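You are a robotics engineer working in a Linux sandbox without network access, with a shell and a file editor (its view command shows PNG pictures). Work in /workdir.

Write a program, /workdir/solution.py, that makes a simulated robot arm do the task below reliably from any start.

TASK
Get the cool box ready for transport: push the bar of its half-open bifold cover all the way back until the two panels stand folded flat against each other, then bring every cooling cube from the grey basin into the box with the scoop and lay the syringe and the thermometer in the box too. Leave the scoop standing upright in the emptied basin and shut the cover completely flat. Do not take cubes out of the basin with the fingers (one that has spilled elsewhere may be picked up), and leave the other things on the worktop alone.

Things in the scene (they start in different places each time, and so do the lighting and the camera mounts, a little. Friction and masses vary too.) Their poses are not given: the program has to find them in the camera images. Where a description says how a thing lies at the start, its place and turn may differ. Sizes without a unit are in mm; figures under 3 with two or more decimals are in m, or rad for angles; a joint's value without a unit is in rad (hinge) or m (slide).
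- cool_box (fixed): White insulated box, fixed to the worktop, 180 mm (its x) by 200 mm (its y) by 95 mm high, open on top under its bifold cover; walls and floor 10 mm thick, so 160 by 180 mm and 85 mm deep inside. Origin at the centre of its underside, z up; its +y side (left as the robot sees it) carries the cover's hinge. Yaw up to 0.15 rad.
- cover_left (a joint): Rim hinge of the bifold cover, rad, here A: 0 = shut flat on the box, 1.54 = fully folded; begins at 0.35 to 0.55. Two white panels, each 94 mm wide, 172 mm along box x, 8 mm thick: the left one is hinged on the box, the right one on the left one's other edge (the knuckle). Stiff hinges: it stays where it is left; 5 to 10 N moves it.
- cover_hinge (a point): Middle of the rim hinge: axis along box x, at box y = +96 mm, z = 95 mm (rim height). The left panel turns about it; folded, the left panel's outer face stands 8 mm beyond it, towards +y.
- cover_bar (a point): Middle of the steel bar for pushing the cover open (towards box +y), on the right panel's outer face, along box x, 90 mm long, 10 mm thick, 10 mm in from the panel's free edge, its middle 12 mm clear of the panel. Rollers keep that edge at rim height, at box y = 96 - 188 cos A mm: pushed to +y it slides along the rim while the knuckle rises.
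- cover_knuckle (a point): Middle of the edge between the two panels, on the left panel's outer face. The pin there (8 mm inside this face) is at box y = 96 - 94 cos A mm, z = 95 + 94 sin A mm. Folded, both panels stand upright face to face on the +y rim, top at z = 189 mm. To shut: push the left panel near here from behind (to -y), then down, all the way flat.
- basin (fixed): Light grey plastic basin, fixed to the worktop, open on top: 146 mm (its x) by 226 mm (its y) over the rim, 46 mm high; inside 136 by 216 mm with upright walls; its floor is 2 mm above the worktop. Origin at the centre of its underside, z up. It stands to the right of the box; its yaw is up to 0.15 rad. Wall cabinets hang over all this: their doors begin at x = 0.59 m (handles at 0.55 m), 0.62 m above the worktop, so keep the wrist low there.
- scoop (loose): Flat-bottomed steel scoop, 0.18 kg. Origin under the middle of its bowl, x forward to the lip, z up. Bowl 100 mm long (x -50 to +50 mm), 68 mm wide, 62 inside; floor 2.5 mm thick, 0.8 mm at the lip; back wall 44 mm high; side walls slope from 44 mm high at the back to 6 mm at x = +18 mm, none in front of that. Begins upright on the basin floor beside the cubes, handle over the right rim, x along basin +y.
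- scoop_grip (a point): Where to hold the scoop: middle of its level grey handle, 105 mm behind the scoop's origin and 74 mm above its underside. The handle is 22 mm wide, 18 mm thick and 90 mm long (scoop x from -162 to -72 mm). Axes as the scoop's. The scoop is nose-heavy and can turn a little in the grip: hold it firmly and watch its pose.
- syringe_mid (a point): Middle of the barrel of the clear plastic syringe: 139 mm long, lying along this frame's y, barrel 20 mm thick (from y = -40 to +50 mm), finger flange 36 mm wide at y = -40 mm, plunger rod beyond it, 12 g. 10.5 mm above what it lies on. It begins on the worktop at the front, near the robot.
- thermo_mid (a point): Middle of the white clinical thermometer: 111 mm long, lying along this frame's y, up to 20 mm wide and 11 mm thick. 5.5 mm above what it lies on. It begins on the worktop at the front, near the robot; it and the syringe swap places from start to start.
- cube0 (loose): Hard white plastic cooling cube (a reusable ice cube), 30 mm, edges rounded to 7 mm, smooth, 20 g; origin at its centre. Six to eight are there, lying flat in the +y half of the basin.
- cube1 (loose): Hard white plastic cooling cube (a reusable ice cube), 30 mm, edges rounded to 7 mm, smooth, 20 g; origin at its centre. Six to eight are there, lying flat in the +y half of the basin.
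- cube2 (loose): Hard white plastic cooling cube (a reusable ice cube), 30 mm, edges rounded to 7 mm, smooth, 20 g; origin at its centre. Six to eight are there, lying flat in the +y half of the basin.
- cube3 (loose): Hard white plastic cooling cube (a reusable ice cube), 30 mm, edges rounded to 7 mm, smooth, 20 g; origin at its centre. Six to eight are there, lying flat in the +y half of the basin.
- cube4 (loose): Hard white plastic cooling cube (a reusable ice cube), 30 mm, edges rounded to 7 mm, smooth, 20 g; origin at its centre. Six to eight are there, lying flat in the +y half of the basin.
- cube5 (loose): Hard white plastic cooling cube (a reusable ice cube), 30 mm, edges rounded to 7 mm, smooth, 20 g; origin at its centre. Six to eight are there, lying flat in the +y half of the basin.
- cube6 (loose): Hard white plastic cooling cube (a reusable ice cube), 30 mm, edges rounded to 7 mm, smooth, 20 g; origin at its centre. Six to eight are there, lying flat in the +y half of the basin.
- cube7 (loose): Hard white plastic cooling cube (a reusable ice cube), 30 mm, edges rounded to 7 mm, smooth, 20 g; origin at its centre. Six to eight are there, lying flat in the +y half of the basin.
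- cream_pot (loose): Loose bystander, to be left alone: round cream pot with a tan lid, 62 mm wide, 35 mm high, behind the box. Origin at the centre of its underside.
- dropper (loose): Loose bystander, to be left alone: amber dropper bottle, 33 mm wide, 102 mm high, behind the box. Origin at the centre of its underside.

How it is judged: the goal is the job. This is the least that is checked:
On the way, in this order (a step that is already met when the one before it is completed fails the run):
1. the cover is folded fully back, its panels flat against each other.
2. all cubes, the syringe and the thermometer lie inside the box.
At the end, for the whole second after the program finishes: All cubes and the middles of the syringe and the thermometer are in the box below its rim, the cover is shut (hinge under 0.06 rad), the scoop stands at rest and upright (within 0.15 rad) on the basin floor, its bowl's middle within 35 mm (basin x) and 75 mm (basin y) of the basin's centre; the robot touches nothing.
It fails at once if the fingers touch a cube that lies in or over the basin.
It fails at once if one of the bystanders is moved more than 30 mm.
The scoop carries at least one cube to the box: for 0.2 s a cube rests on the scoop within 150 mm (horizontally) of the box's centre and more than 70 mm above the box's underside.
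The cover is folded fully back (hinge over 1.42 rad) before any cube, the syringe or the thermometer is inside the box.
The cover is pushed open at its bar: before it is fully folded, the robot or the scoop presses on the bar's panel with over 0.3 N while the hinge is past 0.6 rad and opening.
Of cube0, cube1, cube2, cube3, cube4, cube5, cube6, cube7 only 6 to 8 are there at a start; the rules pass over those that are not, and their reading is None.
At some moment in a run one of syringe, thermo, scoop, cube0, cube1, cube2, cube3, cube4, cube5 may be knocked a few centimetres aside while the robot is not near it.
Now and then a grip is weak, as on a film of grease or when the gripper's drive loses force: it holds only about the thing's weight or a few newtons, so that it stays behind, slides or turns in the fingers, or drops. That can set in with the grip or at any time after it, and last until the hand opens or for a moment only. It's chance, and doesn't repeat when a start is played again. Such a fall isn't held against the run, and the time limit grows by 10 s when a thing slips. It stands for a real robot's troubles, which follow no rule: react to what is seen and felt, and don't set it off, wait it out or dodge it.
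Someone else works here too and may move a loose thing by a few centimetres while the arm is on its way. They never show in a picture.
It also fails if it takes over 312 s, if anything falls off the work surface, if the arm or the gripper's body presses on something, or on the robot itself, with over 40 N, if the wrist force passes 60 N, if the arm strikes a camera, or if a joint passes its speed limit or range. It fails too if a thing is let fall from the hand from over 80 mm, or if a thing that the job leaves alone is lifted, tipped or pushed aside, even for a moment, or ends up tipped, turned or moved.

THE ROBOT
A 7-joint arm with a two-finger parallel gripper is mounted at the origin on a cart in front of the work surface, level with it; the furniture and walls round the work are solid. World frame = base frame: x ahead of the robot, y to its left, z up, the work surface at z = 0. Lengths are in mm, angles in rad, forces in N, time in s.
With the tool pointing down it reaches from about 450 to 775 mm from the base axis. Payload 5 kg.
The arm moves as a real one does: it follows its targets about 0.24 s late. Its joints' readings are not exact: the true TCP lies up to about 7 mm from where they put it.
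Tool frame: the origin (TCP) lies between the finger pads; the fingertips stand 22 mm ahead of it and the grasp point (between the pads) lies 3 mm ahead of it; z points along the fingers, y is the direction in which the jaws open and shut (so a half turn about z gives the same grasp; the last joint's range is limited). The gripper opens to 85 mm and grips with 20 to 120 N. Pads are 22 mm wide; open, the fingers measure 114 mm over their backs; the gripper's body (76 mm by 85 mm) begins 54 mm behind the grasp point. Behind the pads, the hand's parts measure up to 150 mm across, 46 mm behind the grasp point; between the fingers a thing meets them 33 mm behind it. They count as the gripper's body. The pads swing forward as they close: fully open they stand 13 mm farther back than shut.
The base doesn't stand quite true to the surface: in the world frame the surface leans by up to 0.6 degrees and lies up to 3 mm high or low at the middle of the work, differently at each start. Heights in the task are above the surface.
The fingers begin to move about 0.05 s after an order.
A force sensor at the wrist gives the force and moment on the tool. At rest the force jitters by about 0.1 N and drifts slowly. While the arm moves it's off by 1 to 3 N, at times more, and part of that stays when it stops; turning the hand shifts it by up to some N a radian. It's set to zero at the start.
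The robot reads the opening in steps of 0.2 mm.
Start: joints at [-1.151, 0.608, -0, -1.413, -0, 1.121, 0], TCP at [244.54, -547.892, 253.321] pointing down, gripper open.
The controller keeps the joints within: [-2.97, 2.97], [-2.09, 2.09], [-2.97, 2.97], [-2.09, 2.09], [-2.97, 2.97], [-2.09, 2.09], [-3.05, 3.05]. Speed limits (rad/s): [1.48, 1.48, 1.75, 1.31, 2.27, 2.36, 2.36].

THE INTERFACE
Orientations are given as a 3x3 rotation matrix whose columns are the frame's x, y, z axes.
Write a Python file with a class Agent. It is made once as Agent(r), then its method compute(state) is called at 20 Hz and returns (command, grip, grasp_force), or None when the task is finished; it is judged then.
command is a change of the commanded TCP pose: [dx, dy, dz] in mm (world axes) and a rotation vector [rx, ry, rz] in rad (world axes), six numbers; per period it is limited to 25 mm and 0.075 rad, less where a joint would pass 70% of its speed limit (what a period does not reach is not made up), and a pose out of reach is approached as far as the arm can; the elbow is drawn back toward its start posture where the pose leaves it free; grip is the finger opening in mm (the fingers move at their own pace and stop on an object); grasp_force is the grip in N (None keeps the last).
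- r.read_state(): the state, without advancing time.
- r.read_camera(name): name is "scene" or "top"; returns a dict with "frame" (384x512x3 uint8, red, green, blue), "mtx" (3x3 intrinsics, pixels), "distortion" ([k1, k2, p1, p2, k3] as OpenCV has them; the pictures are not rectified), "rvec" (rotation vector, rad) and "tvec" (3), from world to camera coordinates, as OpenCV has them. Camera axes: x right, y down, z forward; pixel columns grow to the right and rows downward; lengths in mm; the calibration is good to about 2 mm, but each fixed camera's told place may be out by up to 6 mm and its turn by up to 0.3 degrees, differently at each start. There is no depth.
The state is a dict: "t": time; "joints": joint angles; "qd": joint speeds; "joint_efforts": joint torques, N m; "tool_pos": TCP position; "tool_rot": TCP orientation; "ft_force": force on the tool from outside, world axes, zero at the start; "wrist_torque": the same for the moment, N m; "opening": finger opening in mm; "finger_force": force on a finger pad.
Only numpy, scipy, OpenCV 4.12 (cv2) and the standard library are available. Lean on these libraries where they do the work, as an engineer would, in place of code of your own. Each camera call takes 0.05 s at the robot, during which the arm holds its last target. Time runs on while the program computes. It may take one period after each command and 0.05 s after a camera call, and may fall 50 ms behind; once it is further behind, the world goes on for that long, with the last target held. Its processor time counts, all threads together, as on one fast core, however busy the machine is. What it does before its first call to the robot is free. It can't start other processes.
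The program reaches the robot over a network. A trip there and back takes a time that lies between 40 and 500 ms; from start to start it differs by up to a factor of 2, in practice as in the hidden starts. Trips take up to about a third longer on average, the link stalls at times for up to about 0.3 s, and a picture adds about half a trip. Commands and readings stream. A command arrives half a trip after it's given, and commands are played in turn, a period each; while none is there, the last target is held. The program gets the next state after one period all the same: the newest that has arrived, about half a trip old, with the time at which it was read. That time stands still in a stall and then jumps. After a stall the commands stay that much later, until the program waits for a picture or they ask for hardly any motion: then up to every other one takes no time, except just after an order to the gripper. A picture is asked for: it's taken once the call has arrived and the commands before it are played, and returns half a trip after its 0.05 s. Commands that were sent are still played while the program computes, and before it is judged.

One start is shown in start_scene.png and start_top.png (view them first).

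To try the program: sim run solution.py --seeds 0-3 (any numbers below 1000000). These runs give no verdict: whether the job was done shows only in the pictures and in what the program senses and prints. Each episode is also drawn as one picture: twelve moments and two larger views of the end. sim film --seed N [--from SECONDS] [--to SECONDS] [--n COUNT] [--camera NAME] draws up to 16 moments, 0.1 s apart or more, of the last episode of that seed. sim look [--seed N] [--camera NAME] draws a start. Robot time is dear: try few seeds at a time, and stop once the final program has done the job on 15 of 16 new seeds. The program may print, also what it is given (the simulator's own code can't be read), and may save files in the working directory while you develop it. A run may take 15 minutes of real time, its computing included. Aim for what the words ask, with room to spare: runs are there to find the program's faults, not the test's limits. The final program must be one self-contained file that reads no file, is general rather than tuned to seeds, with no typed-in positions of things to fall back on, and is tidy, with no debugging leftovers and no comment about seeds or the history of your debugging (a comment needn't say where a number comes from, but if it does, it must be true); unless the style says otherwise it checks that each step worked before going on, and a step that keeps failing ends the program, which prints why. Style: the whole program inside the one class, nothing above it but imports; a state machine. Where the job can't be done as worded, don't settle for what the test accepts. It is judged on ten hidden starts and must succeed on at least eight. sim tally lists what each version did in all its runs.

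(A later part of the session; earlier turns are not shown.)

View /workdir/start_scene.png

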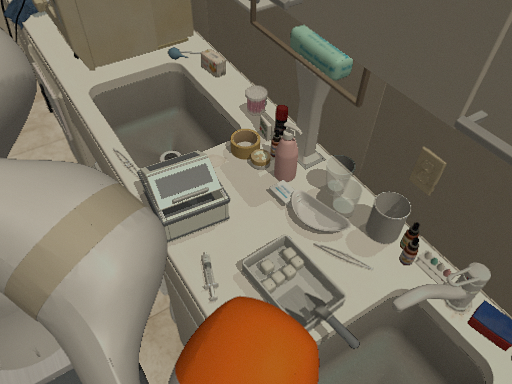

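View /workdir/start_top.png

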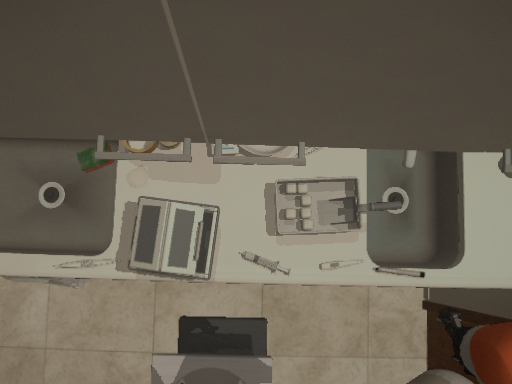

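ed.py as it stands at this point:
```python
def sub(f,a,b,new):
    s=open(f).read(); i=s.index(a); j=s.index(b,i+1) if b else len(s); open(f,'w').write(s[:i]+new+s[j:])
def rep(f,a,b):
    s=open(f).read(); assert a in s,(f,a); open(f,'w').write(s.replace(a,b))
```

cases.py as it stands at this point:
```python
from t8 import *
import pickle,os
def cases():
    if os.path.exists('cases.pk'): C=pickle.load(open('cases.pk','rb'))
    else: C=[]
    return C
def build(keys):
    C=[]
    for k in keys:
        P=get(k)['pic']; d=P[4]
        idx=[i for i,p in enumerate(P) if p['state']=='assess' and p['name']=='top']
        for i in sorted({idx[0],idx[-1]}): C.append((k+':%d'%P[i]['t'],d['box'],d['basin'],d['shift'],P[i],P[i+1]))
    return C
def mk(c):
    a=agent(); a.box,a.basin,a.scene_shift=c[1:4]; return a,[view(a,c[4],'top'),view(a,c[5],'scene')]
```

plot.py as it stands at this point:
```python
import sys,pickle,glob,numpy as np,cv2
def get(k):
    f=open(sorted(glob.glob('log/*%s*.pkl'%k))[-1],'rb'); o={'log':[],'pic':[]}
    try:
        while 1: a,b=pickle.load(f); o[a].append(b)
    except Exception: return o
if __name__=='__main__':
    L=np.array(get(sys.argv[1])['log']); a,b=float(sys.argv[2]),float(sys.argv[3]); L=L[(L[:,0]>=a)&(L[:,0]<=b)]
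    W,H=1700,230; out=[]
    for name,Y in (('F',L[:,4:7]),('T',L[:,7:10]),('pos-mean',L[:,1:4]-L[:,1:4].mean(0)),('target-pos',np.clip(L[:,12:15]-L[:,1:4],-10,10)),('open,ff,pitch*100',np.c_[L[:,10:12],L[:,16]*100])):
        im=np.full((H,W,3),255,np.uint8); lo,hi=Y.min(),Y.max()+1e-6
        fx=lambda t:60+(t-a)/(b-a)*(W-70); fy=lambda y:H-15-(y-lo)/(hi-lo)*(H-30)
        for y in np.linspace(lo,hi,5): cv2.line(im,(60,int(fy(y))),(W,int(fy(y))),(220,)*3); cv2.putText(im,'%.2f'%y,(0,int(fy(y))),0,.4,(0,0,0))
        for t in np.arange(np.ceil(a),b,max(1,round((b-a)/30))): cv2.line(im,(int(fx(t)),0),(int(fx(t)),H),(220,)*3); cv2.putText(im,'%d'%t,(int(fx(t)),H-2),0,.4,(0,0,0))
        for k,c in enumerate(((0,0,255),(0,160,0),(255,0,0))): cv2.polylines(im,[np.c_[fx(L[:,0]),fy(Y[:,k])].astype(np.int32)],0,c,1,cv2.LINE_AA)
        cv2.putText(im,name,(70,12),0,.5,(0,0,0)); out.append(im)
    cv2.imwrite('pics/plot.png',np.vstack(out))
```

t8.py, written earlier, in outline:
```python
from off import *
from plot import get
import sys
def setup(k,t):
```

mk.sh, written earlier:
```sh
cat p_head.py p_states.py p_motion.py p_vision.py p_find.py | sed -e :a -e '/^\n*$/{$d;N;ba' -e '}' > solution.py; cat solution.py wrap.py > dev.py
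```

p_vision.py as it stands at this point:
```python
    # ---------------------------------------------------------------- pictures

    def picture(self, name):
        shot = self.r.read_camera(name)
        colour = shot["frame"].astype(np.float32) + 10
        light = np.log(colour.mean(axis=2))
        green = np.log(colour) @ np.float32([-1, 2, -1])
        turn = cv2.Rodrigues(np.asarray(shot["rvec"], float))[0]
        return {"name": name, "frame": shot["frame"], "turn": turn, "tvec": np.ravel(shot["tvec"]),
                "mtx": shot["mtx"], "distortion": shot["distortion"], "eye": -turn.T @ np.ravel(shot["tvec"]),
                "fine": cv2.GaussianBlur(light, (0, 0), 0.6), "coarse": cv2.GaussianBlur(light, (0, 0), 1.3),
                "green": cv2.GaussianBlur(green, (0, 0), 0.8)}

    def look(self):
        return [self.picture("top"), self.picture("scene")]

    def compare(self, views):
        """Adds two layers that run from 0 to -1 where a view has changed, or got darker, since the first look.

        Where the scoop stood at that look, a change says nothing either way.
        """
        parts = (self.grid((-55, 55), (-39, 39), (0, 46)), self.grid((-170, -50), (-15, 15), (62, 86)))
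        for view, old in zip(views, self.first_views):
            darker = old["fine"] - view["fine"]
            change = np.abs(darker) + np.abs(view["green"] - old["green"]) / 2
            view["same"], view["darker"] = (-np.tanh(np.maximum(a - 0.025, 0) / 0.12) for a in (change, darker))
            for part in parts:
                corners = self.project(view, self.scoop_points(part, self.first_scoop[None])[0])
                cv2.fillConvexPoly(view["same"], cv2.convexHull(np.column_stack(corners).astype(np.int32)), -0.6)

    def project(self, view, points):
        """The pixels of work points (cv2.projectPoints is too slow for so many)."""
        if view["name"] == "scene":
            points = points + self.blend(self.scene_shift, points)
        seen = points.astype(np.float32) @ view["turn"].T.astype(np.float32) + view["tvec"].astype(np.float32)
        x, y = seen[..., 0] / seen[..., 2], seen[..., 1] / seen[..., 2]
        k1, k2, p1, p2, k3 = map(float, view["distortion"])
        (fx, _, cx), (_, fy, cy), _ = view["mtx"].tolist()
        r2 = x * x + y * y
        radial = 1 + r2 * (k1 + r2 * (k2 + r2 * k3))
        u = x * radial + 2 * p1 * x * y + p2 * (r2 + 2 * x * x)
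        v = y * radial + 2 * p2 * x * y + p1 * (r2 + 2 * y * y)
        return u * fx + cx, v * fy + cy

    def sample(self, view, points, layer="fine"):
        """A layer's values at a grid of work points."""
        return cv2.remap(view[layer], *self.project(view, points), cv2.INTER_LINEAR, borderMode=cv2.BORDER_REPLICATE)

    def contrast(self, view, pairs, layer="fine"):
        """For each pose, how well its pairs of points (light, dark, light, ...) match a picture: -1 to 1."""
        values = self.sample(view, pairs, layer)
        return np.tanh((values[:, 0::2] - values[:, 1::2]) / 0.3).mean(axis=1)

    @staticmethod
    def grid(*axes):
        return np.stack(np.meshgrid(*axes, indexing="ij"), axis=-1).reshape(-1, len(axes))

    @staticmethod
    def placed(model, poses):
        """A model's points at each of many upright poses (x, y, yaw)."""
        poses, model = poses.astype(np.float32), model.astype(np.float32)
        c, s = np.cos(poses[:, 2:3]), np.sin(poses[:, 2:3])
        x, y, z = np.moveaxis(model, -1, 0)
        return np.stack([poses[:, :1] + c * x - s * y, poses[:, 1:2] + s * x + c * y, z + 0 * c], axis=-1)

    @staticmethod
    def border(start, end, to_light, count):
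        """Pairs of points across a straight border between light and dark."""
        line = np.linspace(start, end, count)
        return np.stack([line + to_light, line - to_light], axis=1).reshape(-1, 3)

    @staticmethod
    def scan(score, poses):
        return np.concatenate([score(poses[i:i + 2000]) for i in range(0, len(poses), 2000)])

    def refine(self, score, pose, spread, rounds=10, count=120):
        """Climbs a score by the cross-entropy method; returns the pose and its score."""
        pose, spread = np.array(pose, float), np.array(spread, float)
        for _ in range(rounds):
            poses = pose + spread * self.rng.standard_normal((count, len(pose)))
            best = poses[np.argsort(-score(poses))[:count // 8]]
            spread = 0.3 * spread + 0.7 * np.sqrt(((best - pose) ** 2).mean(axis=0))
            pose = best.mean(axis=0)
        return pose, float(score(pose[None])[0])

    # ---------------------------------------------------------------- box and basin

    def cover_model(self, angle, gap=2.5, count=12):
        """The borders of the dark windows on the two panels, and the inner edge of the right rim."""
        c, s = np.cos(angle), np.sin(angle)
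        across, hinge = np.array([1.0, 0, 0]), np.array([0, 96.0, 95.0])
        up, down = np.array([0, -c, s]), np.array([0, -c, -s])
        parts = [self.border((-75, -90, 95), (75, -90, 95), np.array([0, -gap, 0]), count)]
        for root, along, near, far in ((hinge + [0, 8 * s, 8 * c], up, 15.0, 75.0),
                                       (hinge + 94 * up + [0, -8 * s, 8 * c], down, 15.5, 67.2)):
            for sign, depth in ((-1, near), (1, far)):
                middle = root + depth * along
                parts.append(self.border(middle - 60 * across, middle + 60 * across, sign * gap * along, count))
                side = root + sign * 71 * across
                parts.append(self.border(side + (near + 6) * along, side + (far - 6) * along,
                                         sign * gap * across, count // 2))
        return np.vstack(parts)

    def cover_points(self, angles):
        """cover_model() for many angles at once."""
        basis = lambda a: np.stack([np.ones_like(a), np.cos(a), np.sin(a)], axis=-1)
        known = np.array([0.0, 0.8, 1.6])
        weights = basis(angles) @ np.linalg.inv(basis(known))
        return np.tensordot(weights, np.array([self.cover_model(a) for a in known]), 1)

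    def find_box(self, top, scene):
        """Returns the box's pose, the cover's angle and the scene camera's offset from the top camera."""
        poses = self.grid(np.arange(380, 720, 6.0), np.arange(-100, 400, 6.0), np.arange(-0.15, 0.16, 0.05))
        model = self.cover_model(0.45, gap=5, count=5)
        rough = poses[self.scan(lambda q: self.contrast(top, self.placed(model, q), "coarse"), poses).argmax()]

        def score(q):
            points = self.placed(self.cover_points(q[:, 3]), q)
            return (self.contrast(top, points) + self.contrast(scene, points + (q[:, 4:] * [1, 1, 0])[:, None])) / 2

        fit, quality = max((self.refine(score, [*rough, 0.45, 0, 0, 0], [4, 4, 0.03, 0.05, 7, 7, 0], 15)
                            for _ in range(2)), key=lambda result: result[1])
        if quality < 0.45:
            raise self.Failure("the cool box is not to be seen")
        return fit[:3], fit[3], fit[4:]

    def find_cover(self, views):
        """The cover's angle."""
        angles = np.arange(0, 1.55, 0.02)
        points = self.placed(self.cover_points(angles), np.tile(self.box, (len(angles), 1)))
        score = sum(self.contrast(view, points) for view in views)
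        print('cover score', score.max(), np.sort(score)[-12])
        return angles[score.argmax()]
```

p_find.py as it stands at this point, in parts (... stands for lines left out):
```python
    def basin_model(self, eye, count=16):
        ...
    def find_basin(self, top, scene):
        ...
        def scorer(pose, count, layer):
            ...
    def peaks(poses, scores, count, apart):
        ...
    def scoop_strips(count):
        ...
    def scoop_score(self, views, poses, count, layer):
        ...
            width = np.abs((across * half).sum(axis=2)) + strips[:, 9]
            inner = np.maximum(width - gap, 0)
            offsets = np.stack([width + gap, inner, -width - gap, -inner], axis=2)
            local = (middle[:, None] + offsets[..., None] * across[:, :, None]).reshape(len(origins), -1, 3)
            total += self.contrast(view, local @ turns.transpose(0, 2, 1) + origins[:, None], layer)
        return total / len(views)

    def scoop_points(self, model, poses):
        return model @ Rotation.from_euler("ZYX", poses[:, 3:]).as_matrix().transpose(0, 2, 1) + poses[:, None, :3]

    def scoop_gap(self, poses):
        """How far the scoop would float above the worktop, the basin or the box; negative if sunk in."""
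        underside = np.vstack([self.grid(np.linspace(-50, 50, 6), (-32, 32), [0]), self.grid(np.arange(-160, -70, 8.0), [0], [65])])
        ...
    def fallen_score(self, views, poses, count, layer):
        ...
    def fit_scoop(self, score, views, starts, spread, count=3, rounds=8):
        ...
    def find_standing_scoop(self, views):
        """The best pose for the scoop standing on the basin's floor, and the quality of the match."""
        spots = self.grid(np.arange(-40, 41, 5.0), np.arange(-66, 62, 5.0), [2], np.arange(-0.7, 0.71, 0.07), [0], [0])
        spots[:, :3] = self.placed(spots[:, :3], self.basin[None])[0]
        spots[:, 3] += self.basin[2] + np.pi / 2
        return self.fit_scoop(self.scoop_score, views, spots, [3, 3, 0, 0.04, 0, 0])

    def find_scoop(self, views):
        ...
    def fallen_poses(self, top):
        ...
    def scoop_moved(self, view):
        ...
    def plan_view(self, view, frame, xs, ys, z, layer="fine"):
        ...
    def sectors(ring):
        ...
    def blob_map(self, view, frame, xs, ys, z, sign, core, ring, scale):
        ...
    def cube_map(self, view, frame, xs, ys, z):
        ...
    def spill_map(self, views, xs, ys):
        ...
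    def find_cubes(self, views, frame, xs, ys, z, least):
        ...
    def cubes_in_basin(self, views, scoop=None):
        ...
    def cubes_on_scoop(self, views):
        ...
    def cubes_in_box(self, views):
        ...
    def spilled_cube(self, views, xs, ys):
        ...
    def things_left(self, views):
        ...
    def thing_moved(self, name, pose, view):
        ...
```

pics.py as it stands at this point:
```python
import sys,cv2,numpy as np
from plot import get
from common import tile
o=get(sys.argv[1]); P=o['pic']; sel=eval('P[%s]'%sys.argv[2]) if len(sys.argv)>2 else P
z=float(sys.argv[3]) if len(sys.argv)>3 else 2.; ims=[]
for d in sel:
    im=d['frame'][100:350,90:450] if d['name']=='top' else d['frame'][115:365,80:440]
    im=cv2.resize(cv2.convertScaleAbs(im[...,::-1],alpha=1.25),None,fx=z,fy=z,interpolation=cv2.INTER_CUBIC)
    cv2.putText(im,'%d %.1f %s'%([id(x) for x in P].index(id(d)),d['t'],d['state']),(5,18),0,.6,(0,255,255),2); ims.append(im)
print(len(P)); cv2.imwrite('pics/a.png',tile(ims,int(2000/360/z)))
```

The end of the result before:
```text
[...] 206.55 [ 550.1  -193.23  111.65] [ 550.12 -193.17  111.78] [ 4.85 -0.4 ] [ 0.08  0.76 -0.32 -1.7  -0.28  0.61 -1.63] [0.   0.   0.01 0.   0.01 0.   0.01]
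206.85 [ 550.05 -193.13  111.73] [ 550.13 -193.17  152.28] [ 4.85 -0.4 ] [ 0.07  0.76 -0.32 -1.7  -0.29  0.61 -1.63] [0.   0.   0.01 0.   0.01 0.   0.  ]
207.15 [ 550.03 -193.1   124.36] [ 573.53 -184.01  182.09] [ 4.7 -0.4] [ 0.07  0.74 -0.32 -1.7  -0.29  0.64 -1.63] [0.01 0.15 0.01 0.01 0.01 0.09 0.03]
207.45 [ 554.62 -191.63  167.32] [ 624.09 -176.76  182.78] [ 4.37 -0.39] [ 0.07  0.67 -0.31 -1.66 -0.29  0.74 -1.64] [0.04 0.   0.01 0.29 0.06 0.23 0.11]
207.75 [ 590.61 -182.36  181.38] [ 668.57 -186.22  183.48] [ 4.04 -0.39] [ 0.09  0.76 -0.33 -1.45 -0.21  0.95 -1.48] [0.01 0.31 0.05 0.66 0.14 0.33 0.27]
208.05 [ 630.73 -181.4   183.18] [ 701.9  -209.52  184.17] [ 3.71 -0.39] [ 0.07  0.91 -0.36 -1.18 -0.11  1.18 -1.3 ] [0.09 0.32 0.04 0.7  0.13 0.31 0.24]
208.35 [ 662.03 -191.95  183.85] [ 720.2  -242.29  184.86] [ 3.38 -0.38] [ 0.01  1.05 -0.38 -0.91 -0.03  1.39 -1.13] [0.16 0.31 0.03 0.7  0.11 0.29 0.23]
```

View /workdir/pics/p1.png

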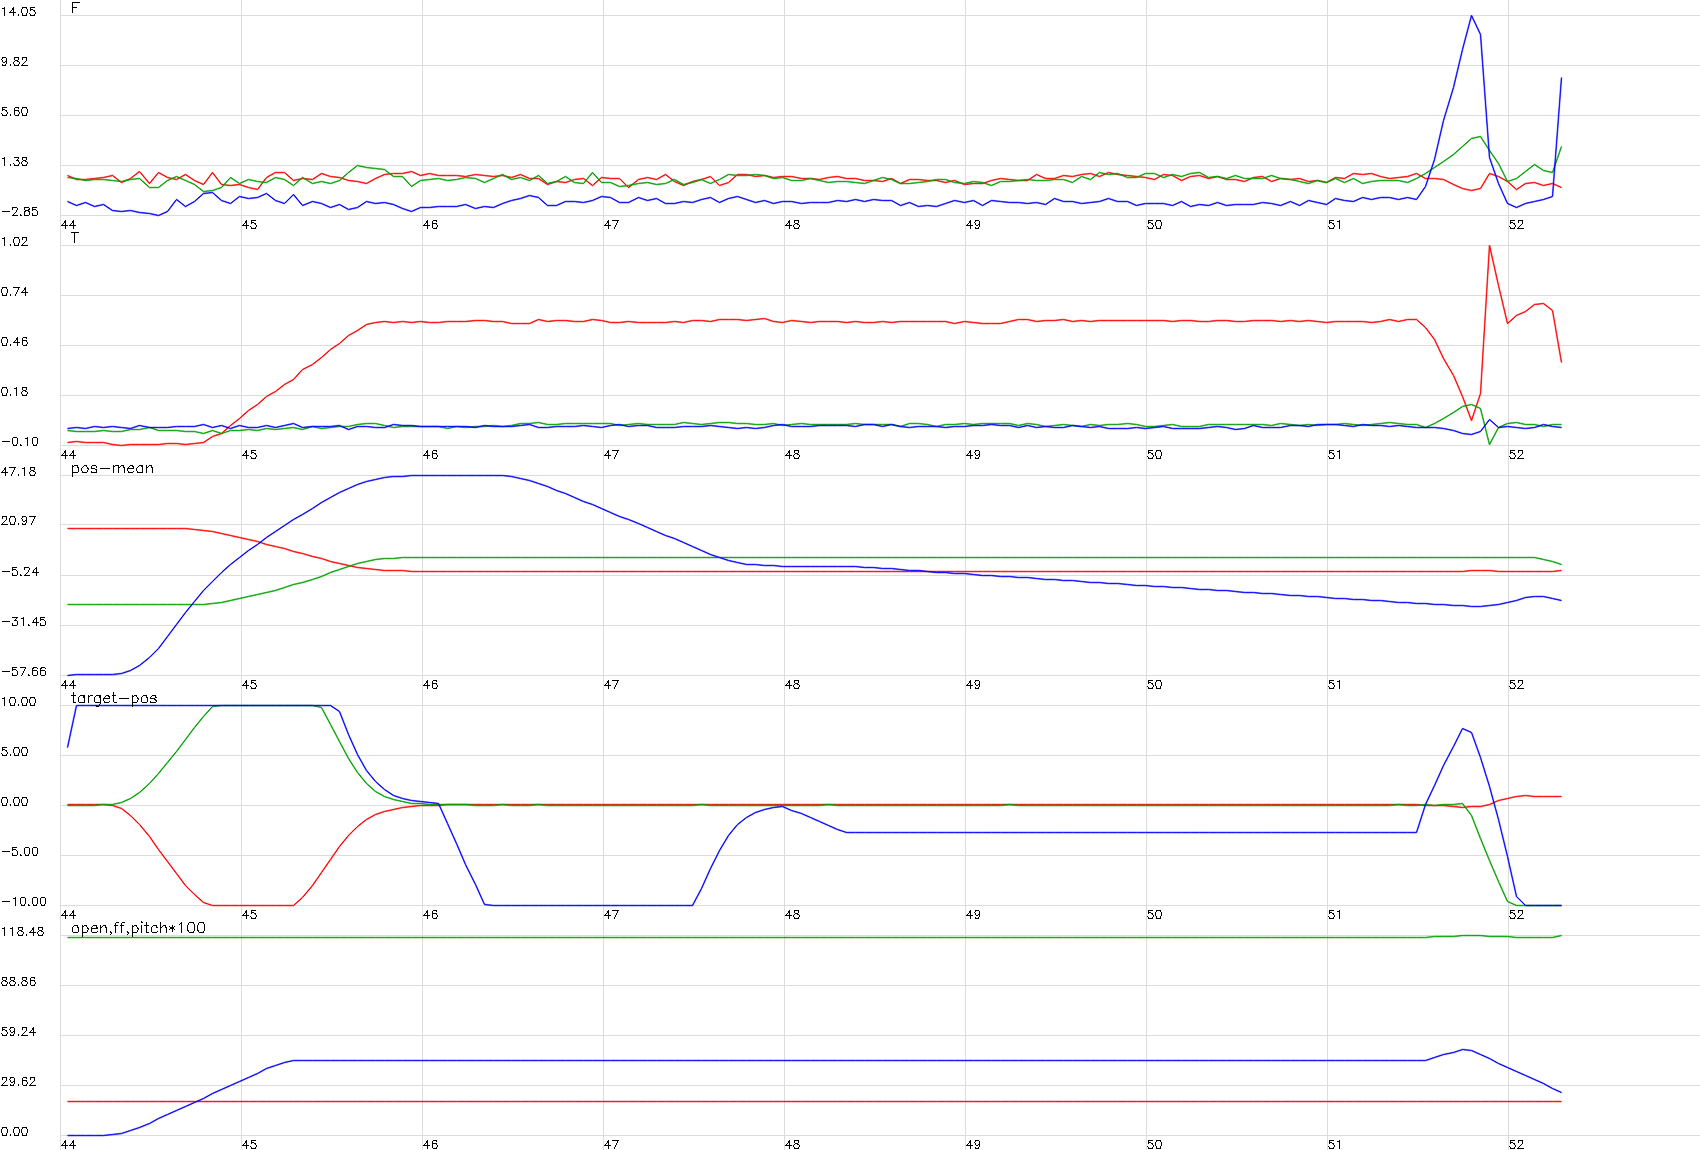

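```bash
cd /workdir && export OMP_NUM_THREADS=1; cat > e30.py <<'E'
from ed import *
rep('p_vision.py','''    def contrast(self, view, pairs, layer="fine"):''','''    def contrast(self, view, pairs, layer="fine", scale=0.3):''')
rep('p_vision.py','''values[:, 1::2]) / 0.3).mean(axis=1)''','''values[:, 1::2]) / scale).mean(axis=1)''')
rep('p_find.py','''    def scoop_points(self, model, poses):''','''    def standing_score(self, views, poses, count, layer):
        """scoop_score(), helped by the bowl's outline in colour: steel is less green than the basin, also in shadow."""
        gap = 6.0 if layer == "coarse" else 3.0
        outline = self.scoop_points(np.vstack([self.border((50, -28, 0), (50, 28, 0), [gap, 0, 0], count)] + [
            self.border((14, y, 0), (45, y, 0), [0, np.sign(y) * gap, 0], count // 2) for y in (-34, 34)]), poses)
        tint = np.mean([self.contrast(view, outline, "green", 0.03) for view in views], axis=0)
        return self.scoop_score(views, poses, count, layer) + 0.5 * tint

    def scoop_points(self, model, poses):''')
rep('p_find.py','return self.fit_scoop(self.scoop_score, views, spots,','return self.fit_scoop(self.standing_score, views, spots,')
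E
python3 e30.py; sh mk.sh; cat > t23.py <<'E'
from cases import *
ims=[]
M=np.array([[-162,0,74],[-72,0,74],[-50,0,44],[-50,34,44],[18,34,6],[50,34,0],[50,-34,0],[18,-34,6],[-50,-34,44],[-50,0,44.]])
for c in cases():
    a,V=mk(c); t0=time.time(); q,s=a.find_standing_scoop(V); dt=time.time()-t0
    f=a.standing_score; a.standing_score=a.scoop_score; q0,s0=a.find_standing_scoop(V); a.standing_score=f
    a.scoop=q; raw=a.find_cubes(V, a.basin, np.arange(-56, 57, 2.0), np.arange(-96, 97, 2.0), 29, 0.33)
    l=a.within(q[[0,1,3]],a.placed(raw,a.basin[None])[0]); l[:,2]=raw[:,2]
    print(c[0],a.within(a.basin,q[:3])[:2],'%.3f'%(q[3]-a.basin[2]-np.pi/2),'q %.2f gray %.2f | old %.2f'%(s,a.scoop_score(V,q[None],12,'fine')[0],s0),(a.within(q[[0,1,3]],q0[:3]))[:2],'%.2f'%dt,l[(l[:,0]<55)|(l[:,2]<.7)].round(2).tolist())
    for v in V:
        u=px(a,v,a.scoop_points(M,q[None])[0]); cc=u.mean(0).astype(int)-[55,40]
        im=cv2.resize(cv2.convertScaleAbs(v['frame'][cc[1]:cc[1]+80,cc[0]:cc[0]+110,::-1],alpha=1.2),None,fx=2.8,fy=2.8,interpolation=cv2.INTER_CUBIC)
        cv2.polylines(im,[((u-cc+.5)*2.8).astype(np.int32)],0,(0,0,255)); ims.append(im)
cv2.imwrite('pics/a.png',tile(ims,6))
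E
python3 t23.py
python3 - <<'E'
from plot import get
import numpy as np
from scipy.optimize import least_squares
L=np.vstack([get(k)['log'] for k in ('2138','2141','2145')])[::10]
R=L[:,31:40].reshape(-1,3,3)
def res(p):
    w=L[:,1:4]-R[:,:,2]*p[3]-[0,0,p[2]]
    return np.sqrt(p[0]**2+p[1]**2+2*p[0]*p[1]*np.cos(L[:,20]))-np.linalg.norm(w,axis=1)
s=least_squares(res,[420,400,360,277]); print(s.x,np.abs(s.fun).max(),np.abs(res([420,400,360,277])).max(),np.abs(res([400,400,340,277])).max())
E
```

View /workdir/pics/a.png

```text
1539:33 [  0.66 -49.75] 0.040 q 0.83 gray 0.67 | old 0.68 [0.9  0.07] 0.56 [[-29.95, 57.9, 0.61], [-44.04, -43.61, 0.59], [-18.06, -44.66, 0.51], [8.02, 56.38, 0.36], [8.08, -41.7, 0.33]]
1539:169 [  2.   -24.77] 0.007 q 0.88 gray 0.68 | old 0.69 [2.24 0.41] 0.37 [[-67.24, -1.56, 0.68], [-61.5, -41.6, 0.65], [-17.52, -43.89, 0.57], [-35.36, -19.77, 0.44], [-20.84, 58.14, 0.4], [-62.84, 58.41, 0.4], [8.51, -40.06, 0.36]]
1540:35 [ 17.63 -49.15] 0.027 q 1.16 gray 0.68 | old 0.68 [0.96 0.1 ] 0.39 [[-39.44, -21.32, 0.4], [-36.47, 14.61, 0.35], [-5.88, -38.23, 0.35]]
1540:191 [  1.69 -24.59] 0.007 q 1.21 gray 0.73 | old 0.73 [0.22 0.01] 0.36 [[-69.43, -1.79, 0.72], [-65.74, -43.82, 0.61], [-71.19, 30.22, 0.55], [-23.77, -48.13, 0.53], [-37.56, -20.03, 0.41], [-66.98, 58.19, 0.41], [2.26, -44.33, 0.4], [-35.29, 15.95, 0.38], [-28.98, 57.91, 0.34]]
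1541:36 [-13.62 -50.72] -0.014 q 1.10 gray 0.66 | old 0.66 [0.33 0.02] 0.34 [[-37.0, -20.14, 0.47], [-40.5, -56.19, 0.4], [-35.51, 15.88, 0.37], [95.57, -60.3, 0.34]]
1541:188 [ -0.02 -25.16] -0.004 q 1.14 gray 0.69 | old 0.69 [-0.04 -0.06] 0.35 [[-66.92, 21.73, 0.66], [-70.82, -6.29, 0.64], [-64.66, -48.26, 0.57], [-36.76, -22.16, 0.48], [-22.66, -48.11, 0.46], [-11.05, 55.94, 0.42], [-65.05, 55.74, 0.39], [16.95, 56.04, 0.39], [-39.05, 55.83, 0.38], [-34.9, 15.85, 0.36]]
2136:34 [ 19.64 -50.39] -0.017 q 0.71 gray 0.30 | old 0.34 [22.27 -1.11] 0.48 [[-39.26, -21.03, 0.34]]
2138:27 [ -2.99 -48.23] 0.024 q 0.92 gray 0.65 | old 0.67 [1.78 0.25] 0.41 [[-26.96, -50.37, 0.56], [-22.51, 53.55, 0.56], [3.48, 52.94, 0.39], [97.36, 46.73, 0.37], [-23.31, 19.56, 0.34]]
2138:181 [  0.98 -23.48] 0.010 q 0.99 gray 0.70 | old 0.71 [1.24 0.32] 0.35 [[-72.55, -2.27, 0.84], [-51.02, -48.5, 0.65], [-25.02, -48.76, 0.53], [-47.95, 55.48, 0.37], [-24.32, 19.23, 0.34], [-64.22, 29.64, 0.34], [-54.75, -22.46, 0.34], [1.02, -45.03, 0.34]]
2141:30 [  5.1  -51.55] 0.017 q 1.12 gray 0.68 | old 0.68 [ 0.22 -0.12] 0.35 [[-41.25, -46.2, 0.67], [-15.22, -44.65, 0.49], [-36.77, -18.27, 0.49], [-33.46, 57.68, 0.41]]
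2141:164 [  1.27 -20.53] 0.003 q 1.14 gray 0.70 | old 0.70 [-0.52 -0.2 ] 0.46 [[-33.52, -16.64, 0.49], [-33.6, -48.64, 0.46], [-67.32, 57.45, 0.41], [-7.6, -46.71, 0.39], [-65.58, -40.56, 0.38], [-73.42, 19.46, 0.37], [-31.42, 19.35, 0.36], [-17.33, 53.32, 0.33]]
2145:29 [  9.02 -50.86] -0.046 q 0.91 gray 0.46 | old 0.50 [6.82 0.75] 0.65 [[10.42, 53.55, 0.36], [-5.16, -43.27, 0.34]]
2145:206 [  1.95 -20.14] 0.003 q 0.95 gray 0.50 | old 0.51 [1.44 0.19] 0.60 [[-75.87, -3.84, 0.63], [-3.97, -42.04, 0.39]]
start0 [  0.8  -49.51] 0.035 q 0.83 gray 0.67 | old 0.68 [0.68 0.31] 0.59 [[-30.5, 57.89, 0.61], [-44.03, -43.71, 0.59], [-18.04, -44.6, 0.51], [1.48, 56.78, 0.37], [8.08, -41.51, 0.34]]
start5 [  0.31 -51.28] 0.046 q 1.11 gray 0.67 | old 0.67 [ 0.82 -0.06] 0.64 [[-38.96, -47.96, 0.64], [-30.28, 53.75, 0.54], [-12.9, -47.15, 0.47], [-39.67, -19.89, 0.4], [-31.94, 17.79, 0.36]]
start6 [-15.02 -52.39] 0.003 q 0.94 gray 0.59 | old 0.59 [0.39 0.19] 0.60 [[-41.78, -52.89, 0.47], [-33.55, 17.09, 0.37], [-39.66, -16.89, 0.35]]
start7 [-13.66 -50.16] 0.022 q 0.65 gray 0.47 | old 0.41 [108.94 -53.62] 0.60 [[130.79, 27.48, 0.53], [-40.97, -50.77, 0.41], [82.94, 34.53, 0.41]]
start8 [ -0.68 -53.22] 0.016 q 0.85 gray 0.41 | old 0.41 [0.49 0.19] 0.60 [[-39.59, -50.05, 0.61], [-41.08, -18.02, 0.46], [-13.56, -48.47, 0.36]]
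start9 [  1.91 -50.8 ] -0.009 q 0.80 gray 0.50 | old 0.51 [1.26 0.14] 0.36 [[-44.81, -44.48, 0.72], [-14.83, -42.22, 0.62], [11.15, -39.99, 0.41], [-39.09, -12.43, 0.41]]
start10 [ -1.29 -49.93] 0.020 q 0.83 gray 0.47 | old 0.51 [4.95 0.47] 0.37 [[-31.03, -48.69, 0.6]]
start11 [  7.28 -54.03] -0.033 q 0.81 gray 0.55 | old 0.55 [-0.86  0.13] 0.36 [[-37.26, -21.97, 0.47], [-28.47, -45.69, 0.42], [-34.46, 14.14, 0.42], [1.52, -44.69, 0.36]]
[420.  400.  360.  277.4] 3.410605131648481e-13 0.21283277441898463 22.20714184667213
```

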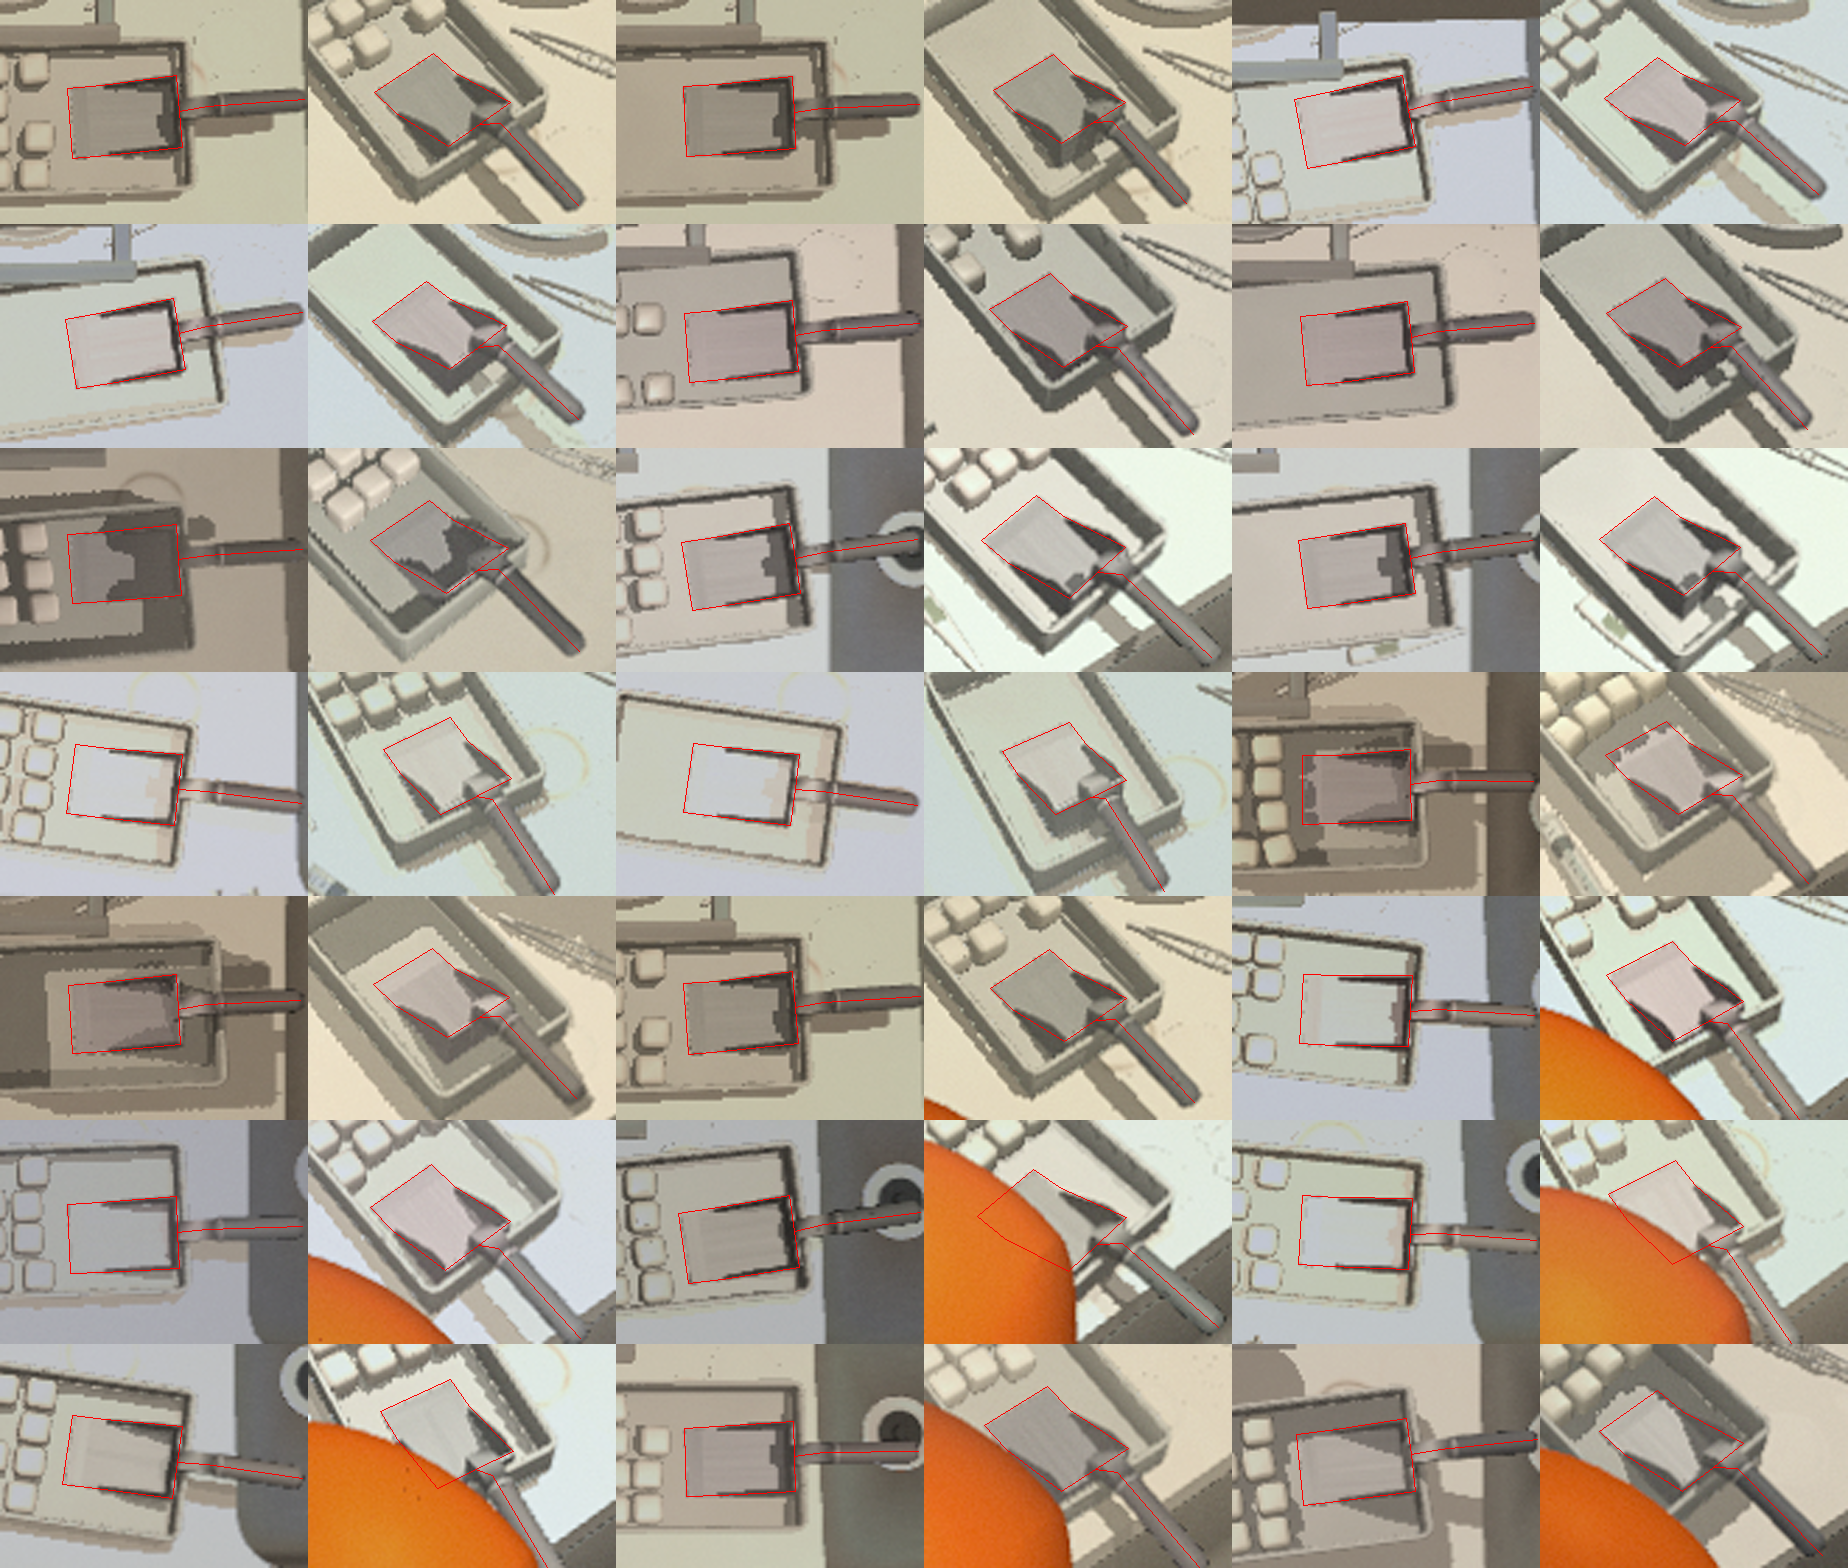

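```bash
cd /workdir && export OMP_NUM_THREADS=1; cat > t24.py <<'E'
from t8 import *
for k in '1538 1541 1756 1757 1758 1761 1967 1968 1971 1970'.split():
    P=get(k)['pic']; T=[d['t'] for d in P if d['state']=='assess' and d['name']=='top']; q0=None
    for t in T[:5]:
        a,V=setup(k,t) if t!=T[0] else setup(k,T[1])
        if t==T[0]: V=a.first_views
        q,s=a.find_standing_scoop(V); q0=q0 or s
        nxt=[d['scoop'] for d in P if d['t']>t+.5]
        print(k,round(t),'%.2f ratio %.2f gray %.2f'%(s,s/q0,a.scoop_score(V,q[None],12,'fine')[0]),q[[0,1,3]],'then',nxt[0] if nxt else None) if len(T)>1 else 0
E
sed -i 's/for k in .1538 /for k in \x27/' t24.py; python3 t24.py; cat > t25.py <<'E'
from t8 import *
a,V=setup('2138',128); a.scoop=a.find_standing_scoop(V)[0]; a.cubes_boxed=a.cube_count=7
a.lying=a.things_left(V)
for n,p in a.lying.items():
    print(n,a.within(a.basin,np.r_[p[:2],0]),p[2]-a.basin[2])
    try: print(a.plan_grasp(n,p))
    except Exception as e: print(e)
E
python3 t25.py
```

```text
1541 37 1.10 ratio 1.00 gray 0.66 [ 574.34 -255.18    1.63] then [ 574.27 -254.88    2.      1.63    0.      0.  ]
1541 44 1.10 ratio 1.00 gray 0.66 [ 574.44 -255.34    1.63] then [ 574.31 -254.9     2.      1.63    0.      0.  ]
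1541 116 1.14 ratio 1.04 gray 0.69 [ 586.02 -228.54    1.64] then [ 586.05 -228.61    2.      1.64    0.      0.  ]
1541 149 1.15 ratio 1.04 gray 0.69 [ 586.01 -228.6     1.64] then [ 586.06 -228.66    2.      1.64    0.      0.  ]
1541 177 1.15 ratio 1.04 gray 0.69 [ 586.08 -228.73    1.64] then [ 586.11 -228.65    2.      1.64    0.      0.  ]
1756 30 0.83 ratio 1.00 gray 0.67 [ 574.2  -223.2     1.62] then [ 573.75 -222.34    2.      1.62    0.      0.  ]
1756 65 0.32 ratio 0.38 gray 0.28 [ 554.11 -124.68    1.42] then [546.88 -99.27  29.02   1.58  -0.44   0.  ]
1756 91 0.77 ratio 0.93 gray 0.62 [ 570.82 -191.77    1.61] then [ 570.93 -190.44    2.      1.6     0.      0.  ]
1756 169 0.86 ratio 1.04 gray 0.68 [ 574.92 -192.68    1.59] then [ 574.7  -191.03    2.      1.59    0.      0.  ]
1756 197 0.85 ratio 1.02 gray 0.68 [ 574.94 -192.39    1.59] then [ 574.7  -191.47    2.      1.59    0.      0.  ]
1757 33 1.16 ratio 1.00 gray 0.68 [ 599.44 -234.21    1.71] then [ 599.29 -233.35    2.      1.71    0.      0.  ]
1757 71 0.36 ratio 0.31 gray 0.25 [ 609.29 -145.96    1.7 ] then None
1758 30 0.94 ratio 1.00 gray 0.67 [ 567.02 -254.37    1.45] then [ 567.04 -253.39    2.      1.45    0.      0.  ]
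1758 69 0.50 ratio 0.53 gray 0.40 [ 611.09 -139.65    1.51] then [ 611.06 -138.05    2.      1.51    0.      0.  ]
1758 82 0.49 ratio 0.53 gray 0.40 [ 611.25 -140.93    1.51] then [ 611.01 -137.98    2.      1.51    0.      0.  ]
1758 95 0.50 ratio 0.53 gray 0.40 [ 611.05 -140.34    1.51] then [ 611.02 -138.12    2.      1.51    0.      0.  ]
1758 108 0.52 ratio 0.55 gray 0.40 [ 610.8  -140.53    1.51] then [ 610.99 -138.06    2.      1.51    0.      0.  ]
1761 34 1.11 ratio 1.00 gray 0.65 [ 574.4  -255.38    1.63] then [ 574.17 -253.37    2.      1.63    0.      0.  ]
1761 70 0.29 ratio 0.26 gray 0.27 [ 625.72 -262.75    1.59] then [564.31 -33.78   8.17   1.56   0.01  -0.01]
1761 107 0.79 ratio 0.72 gray 0.50 [ 551.73 -150.72    1.64] then [ 551.34 -151.48    2.      1.64    0.      0.  ]
1761 135 1.12 ratio 1.01 gray 0.67 [ 586.8  -222.01    1.64] then [ 586.69 -221.27    2.      1.64    0.      0.  ]
1761 168 1.12 ratio 1.01 gray 0.67 [ 586.83 -221.98    1.64] then [ 586.71 -221.28    2.      1.64    0.      0.  ]
1967 34 1.10 ratio 1.00 gray 0.65 [ 574.36 -255.17    1.63] then [ 574.17 -253.32    2.      1.63    0.      0.  ]
1967 101 0.29 ratio 0.27 gray 0.27 [ 616.11 -147.62    1.67] then [475.93 118.75  54.74   1.71  -0.26  -0.02]
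1967 117 0.30 ratio 0.27 gray 0.27 [ 616.15 -147.18    1.67] then [474.71 115.5   50.     1.72  -0.19  -0.02]
1967 145 1.12 ratio 1.02 gray 0.66 [ 588.22 -199.89    1.69] then [ 588.12 -199.86    2.      1.69    0.      0.  ]
1967 178 1.12 ratio 1.02 gray 0.66 [ 588.18 -199.95    1.69] then [ 588.13 -199.88    2.      1.69    0.      0.  ]
1968 31 0.94 ratio 1.00 gray 0.67 [ 567.04 -254.28    1.45] then [ 567.   -253.42    2.      1.45    0.      0.  ]
1968 45 0.95 ratio 1.00 gray 0.66 [ 568.84 -253.6     1.44] then [ 568.84 -258.76    2.      1.44    0.      0.  ]
1968 81 0.48 ratio 0.51 gray 0.40 [ 611.19 -142.87    1.5 ] then [547.09 101.17  36.08   1.58  -0.03  -0.03]
1968 106 0.69 ratio 0.73 gray 0.51 [ 569.61 -221.95    1.35] then [ 560.86 -241.68   24.93    1.3     0.49   -0.01]
1968 122 0.69 ratio 0.73 gray 0.51 [ 569.15 -222.23    1.36] then [ 564.14 -224.18   19.61    1.32    0.31    0.03]
1971 33 1.16 ratio 1.00 gray 0.68 [ 599.47 -234.34    1.71] then [ 599.23 -233.24    2.      1.71    0.      0.  ]
1971 71 0.37 ratio 0.32 gray 0.25 [ 608.9  -146.09    1.7 ] then [514.43 -25.32   1.     1.59   0.     0.  ]
1971 125 1.19 ratio 1.03 gray 0.71 [ 581.01 -206.26    1.69] then [ 581.03 -205.93    2.      1.69    0.      0.  ]
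1971 157 1.20 ratio 1.04 gray 0.72 [ 580.97 -206.28    1.69] then [ 581.07 -206.11    2.      1.69    0.      0.  ]
1970 30 0.82 ratio 1.00 gray 0.67 [ 574.   -223.09    1.62] then [ 573.69 -222.52    2.      1.63    0.      0.  ]
1970 103 0.84 ratio 1.03 gray 0.68 [ 574.91 -193.11    1.59] then [ 574.71 -192.29    2.      1.59    0.      0.  ]
1970 123 0.84 ratio 1.03 gray 0.68 [ 574.97 -192.79    1.59] then [ 574.62 -191.8     2.      1.59    0.      0.  ]
1970 150 0.83 ratio 1.01 gray 0.68 [ 574.92 -193.08    1.59] then [ 574.69 -192.23    2.      1.59    0.      0.  ]
1970 169 0.84 ratio 1.02 gray 0.68 [ 574.88 -192.83    1.59] then [ 574.67 -191.81    2.      1.59    0.      0.  ]
stray 0.44802848 [ 480.   -306.75    0.  ]
[0.85, 0.41, 0.45, 0.4, 0.41] syringe [ 411.95 -187.26    1.21] 0.8528012633323669
[0.56, 0.34, 0.28, 0.24, 0.26] thermometer [ 490.68 -337.85    1.8 ] 0.5603823661804199
syringe [-136.89   96.94    0.  ] 1.0740848412138062
room 11.574190499064457
(array([ 409.13, -194.75,   -0.  ]), array([1.21, 0.  , 0.  ]), np.float64(40.0), np.float64(11.574190499064457))
thermometer [-79.3  -62.93   0.  ] 1.665351063427669
room 7.460442217497427
(array([ 487.94, -326.17,   -0.  ]), array([1.8, 0. , 0. ]), np.float64(39.0), np.float64(7.460442217497427))
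```

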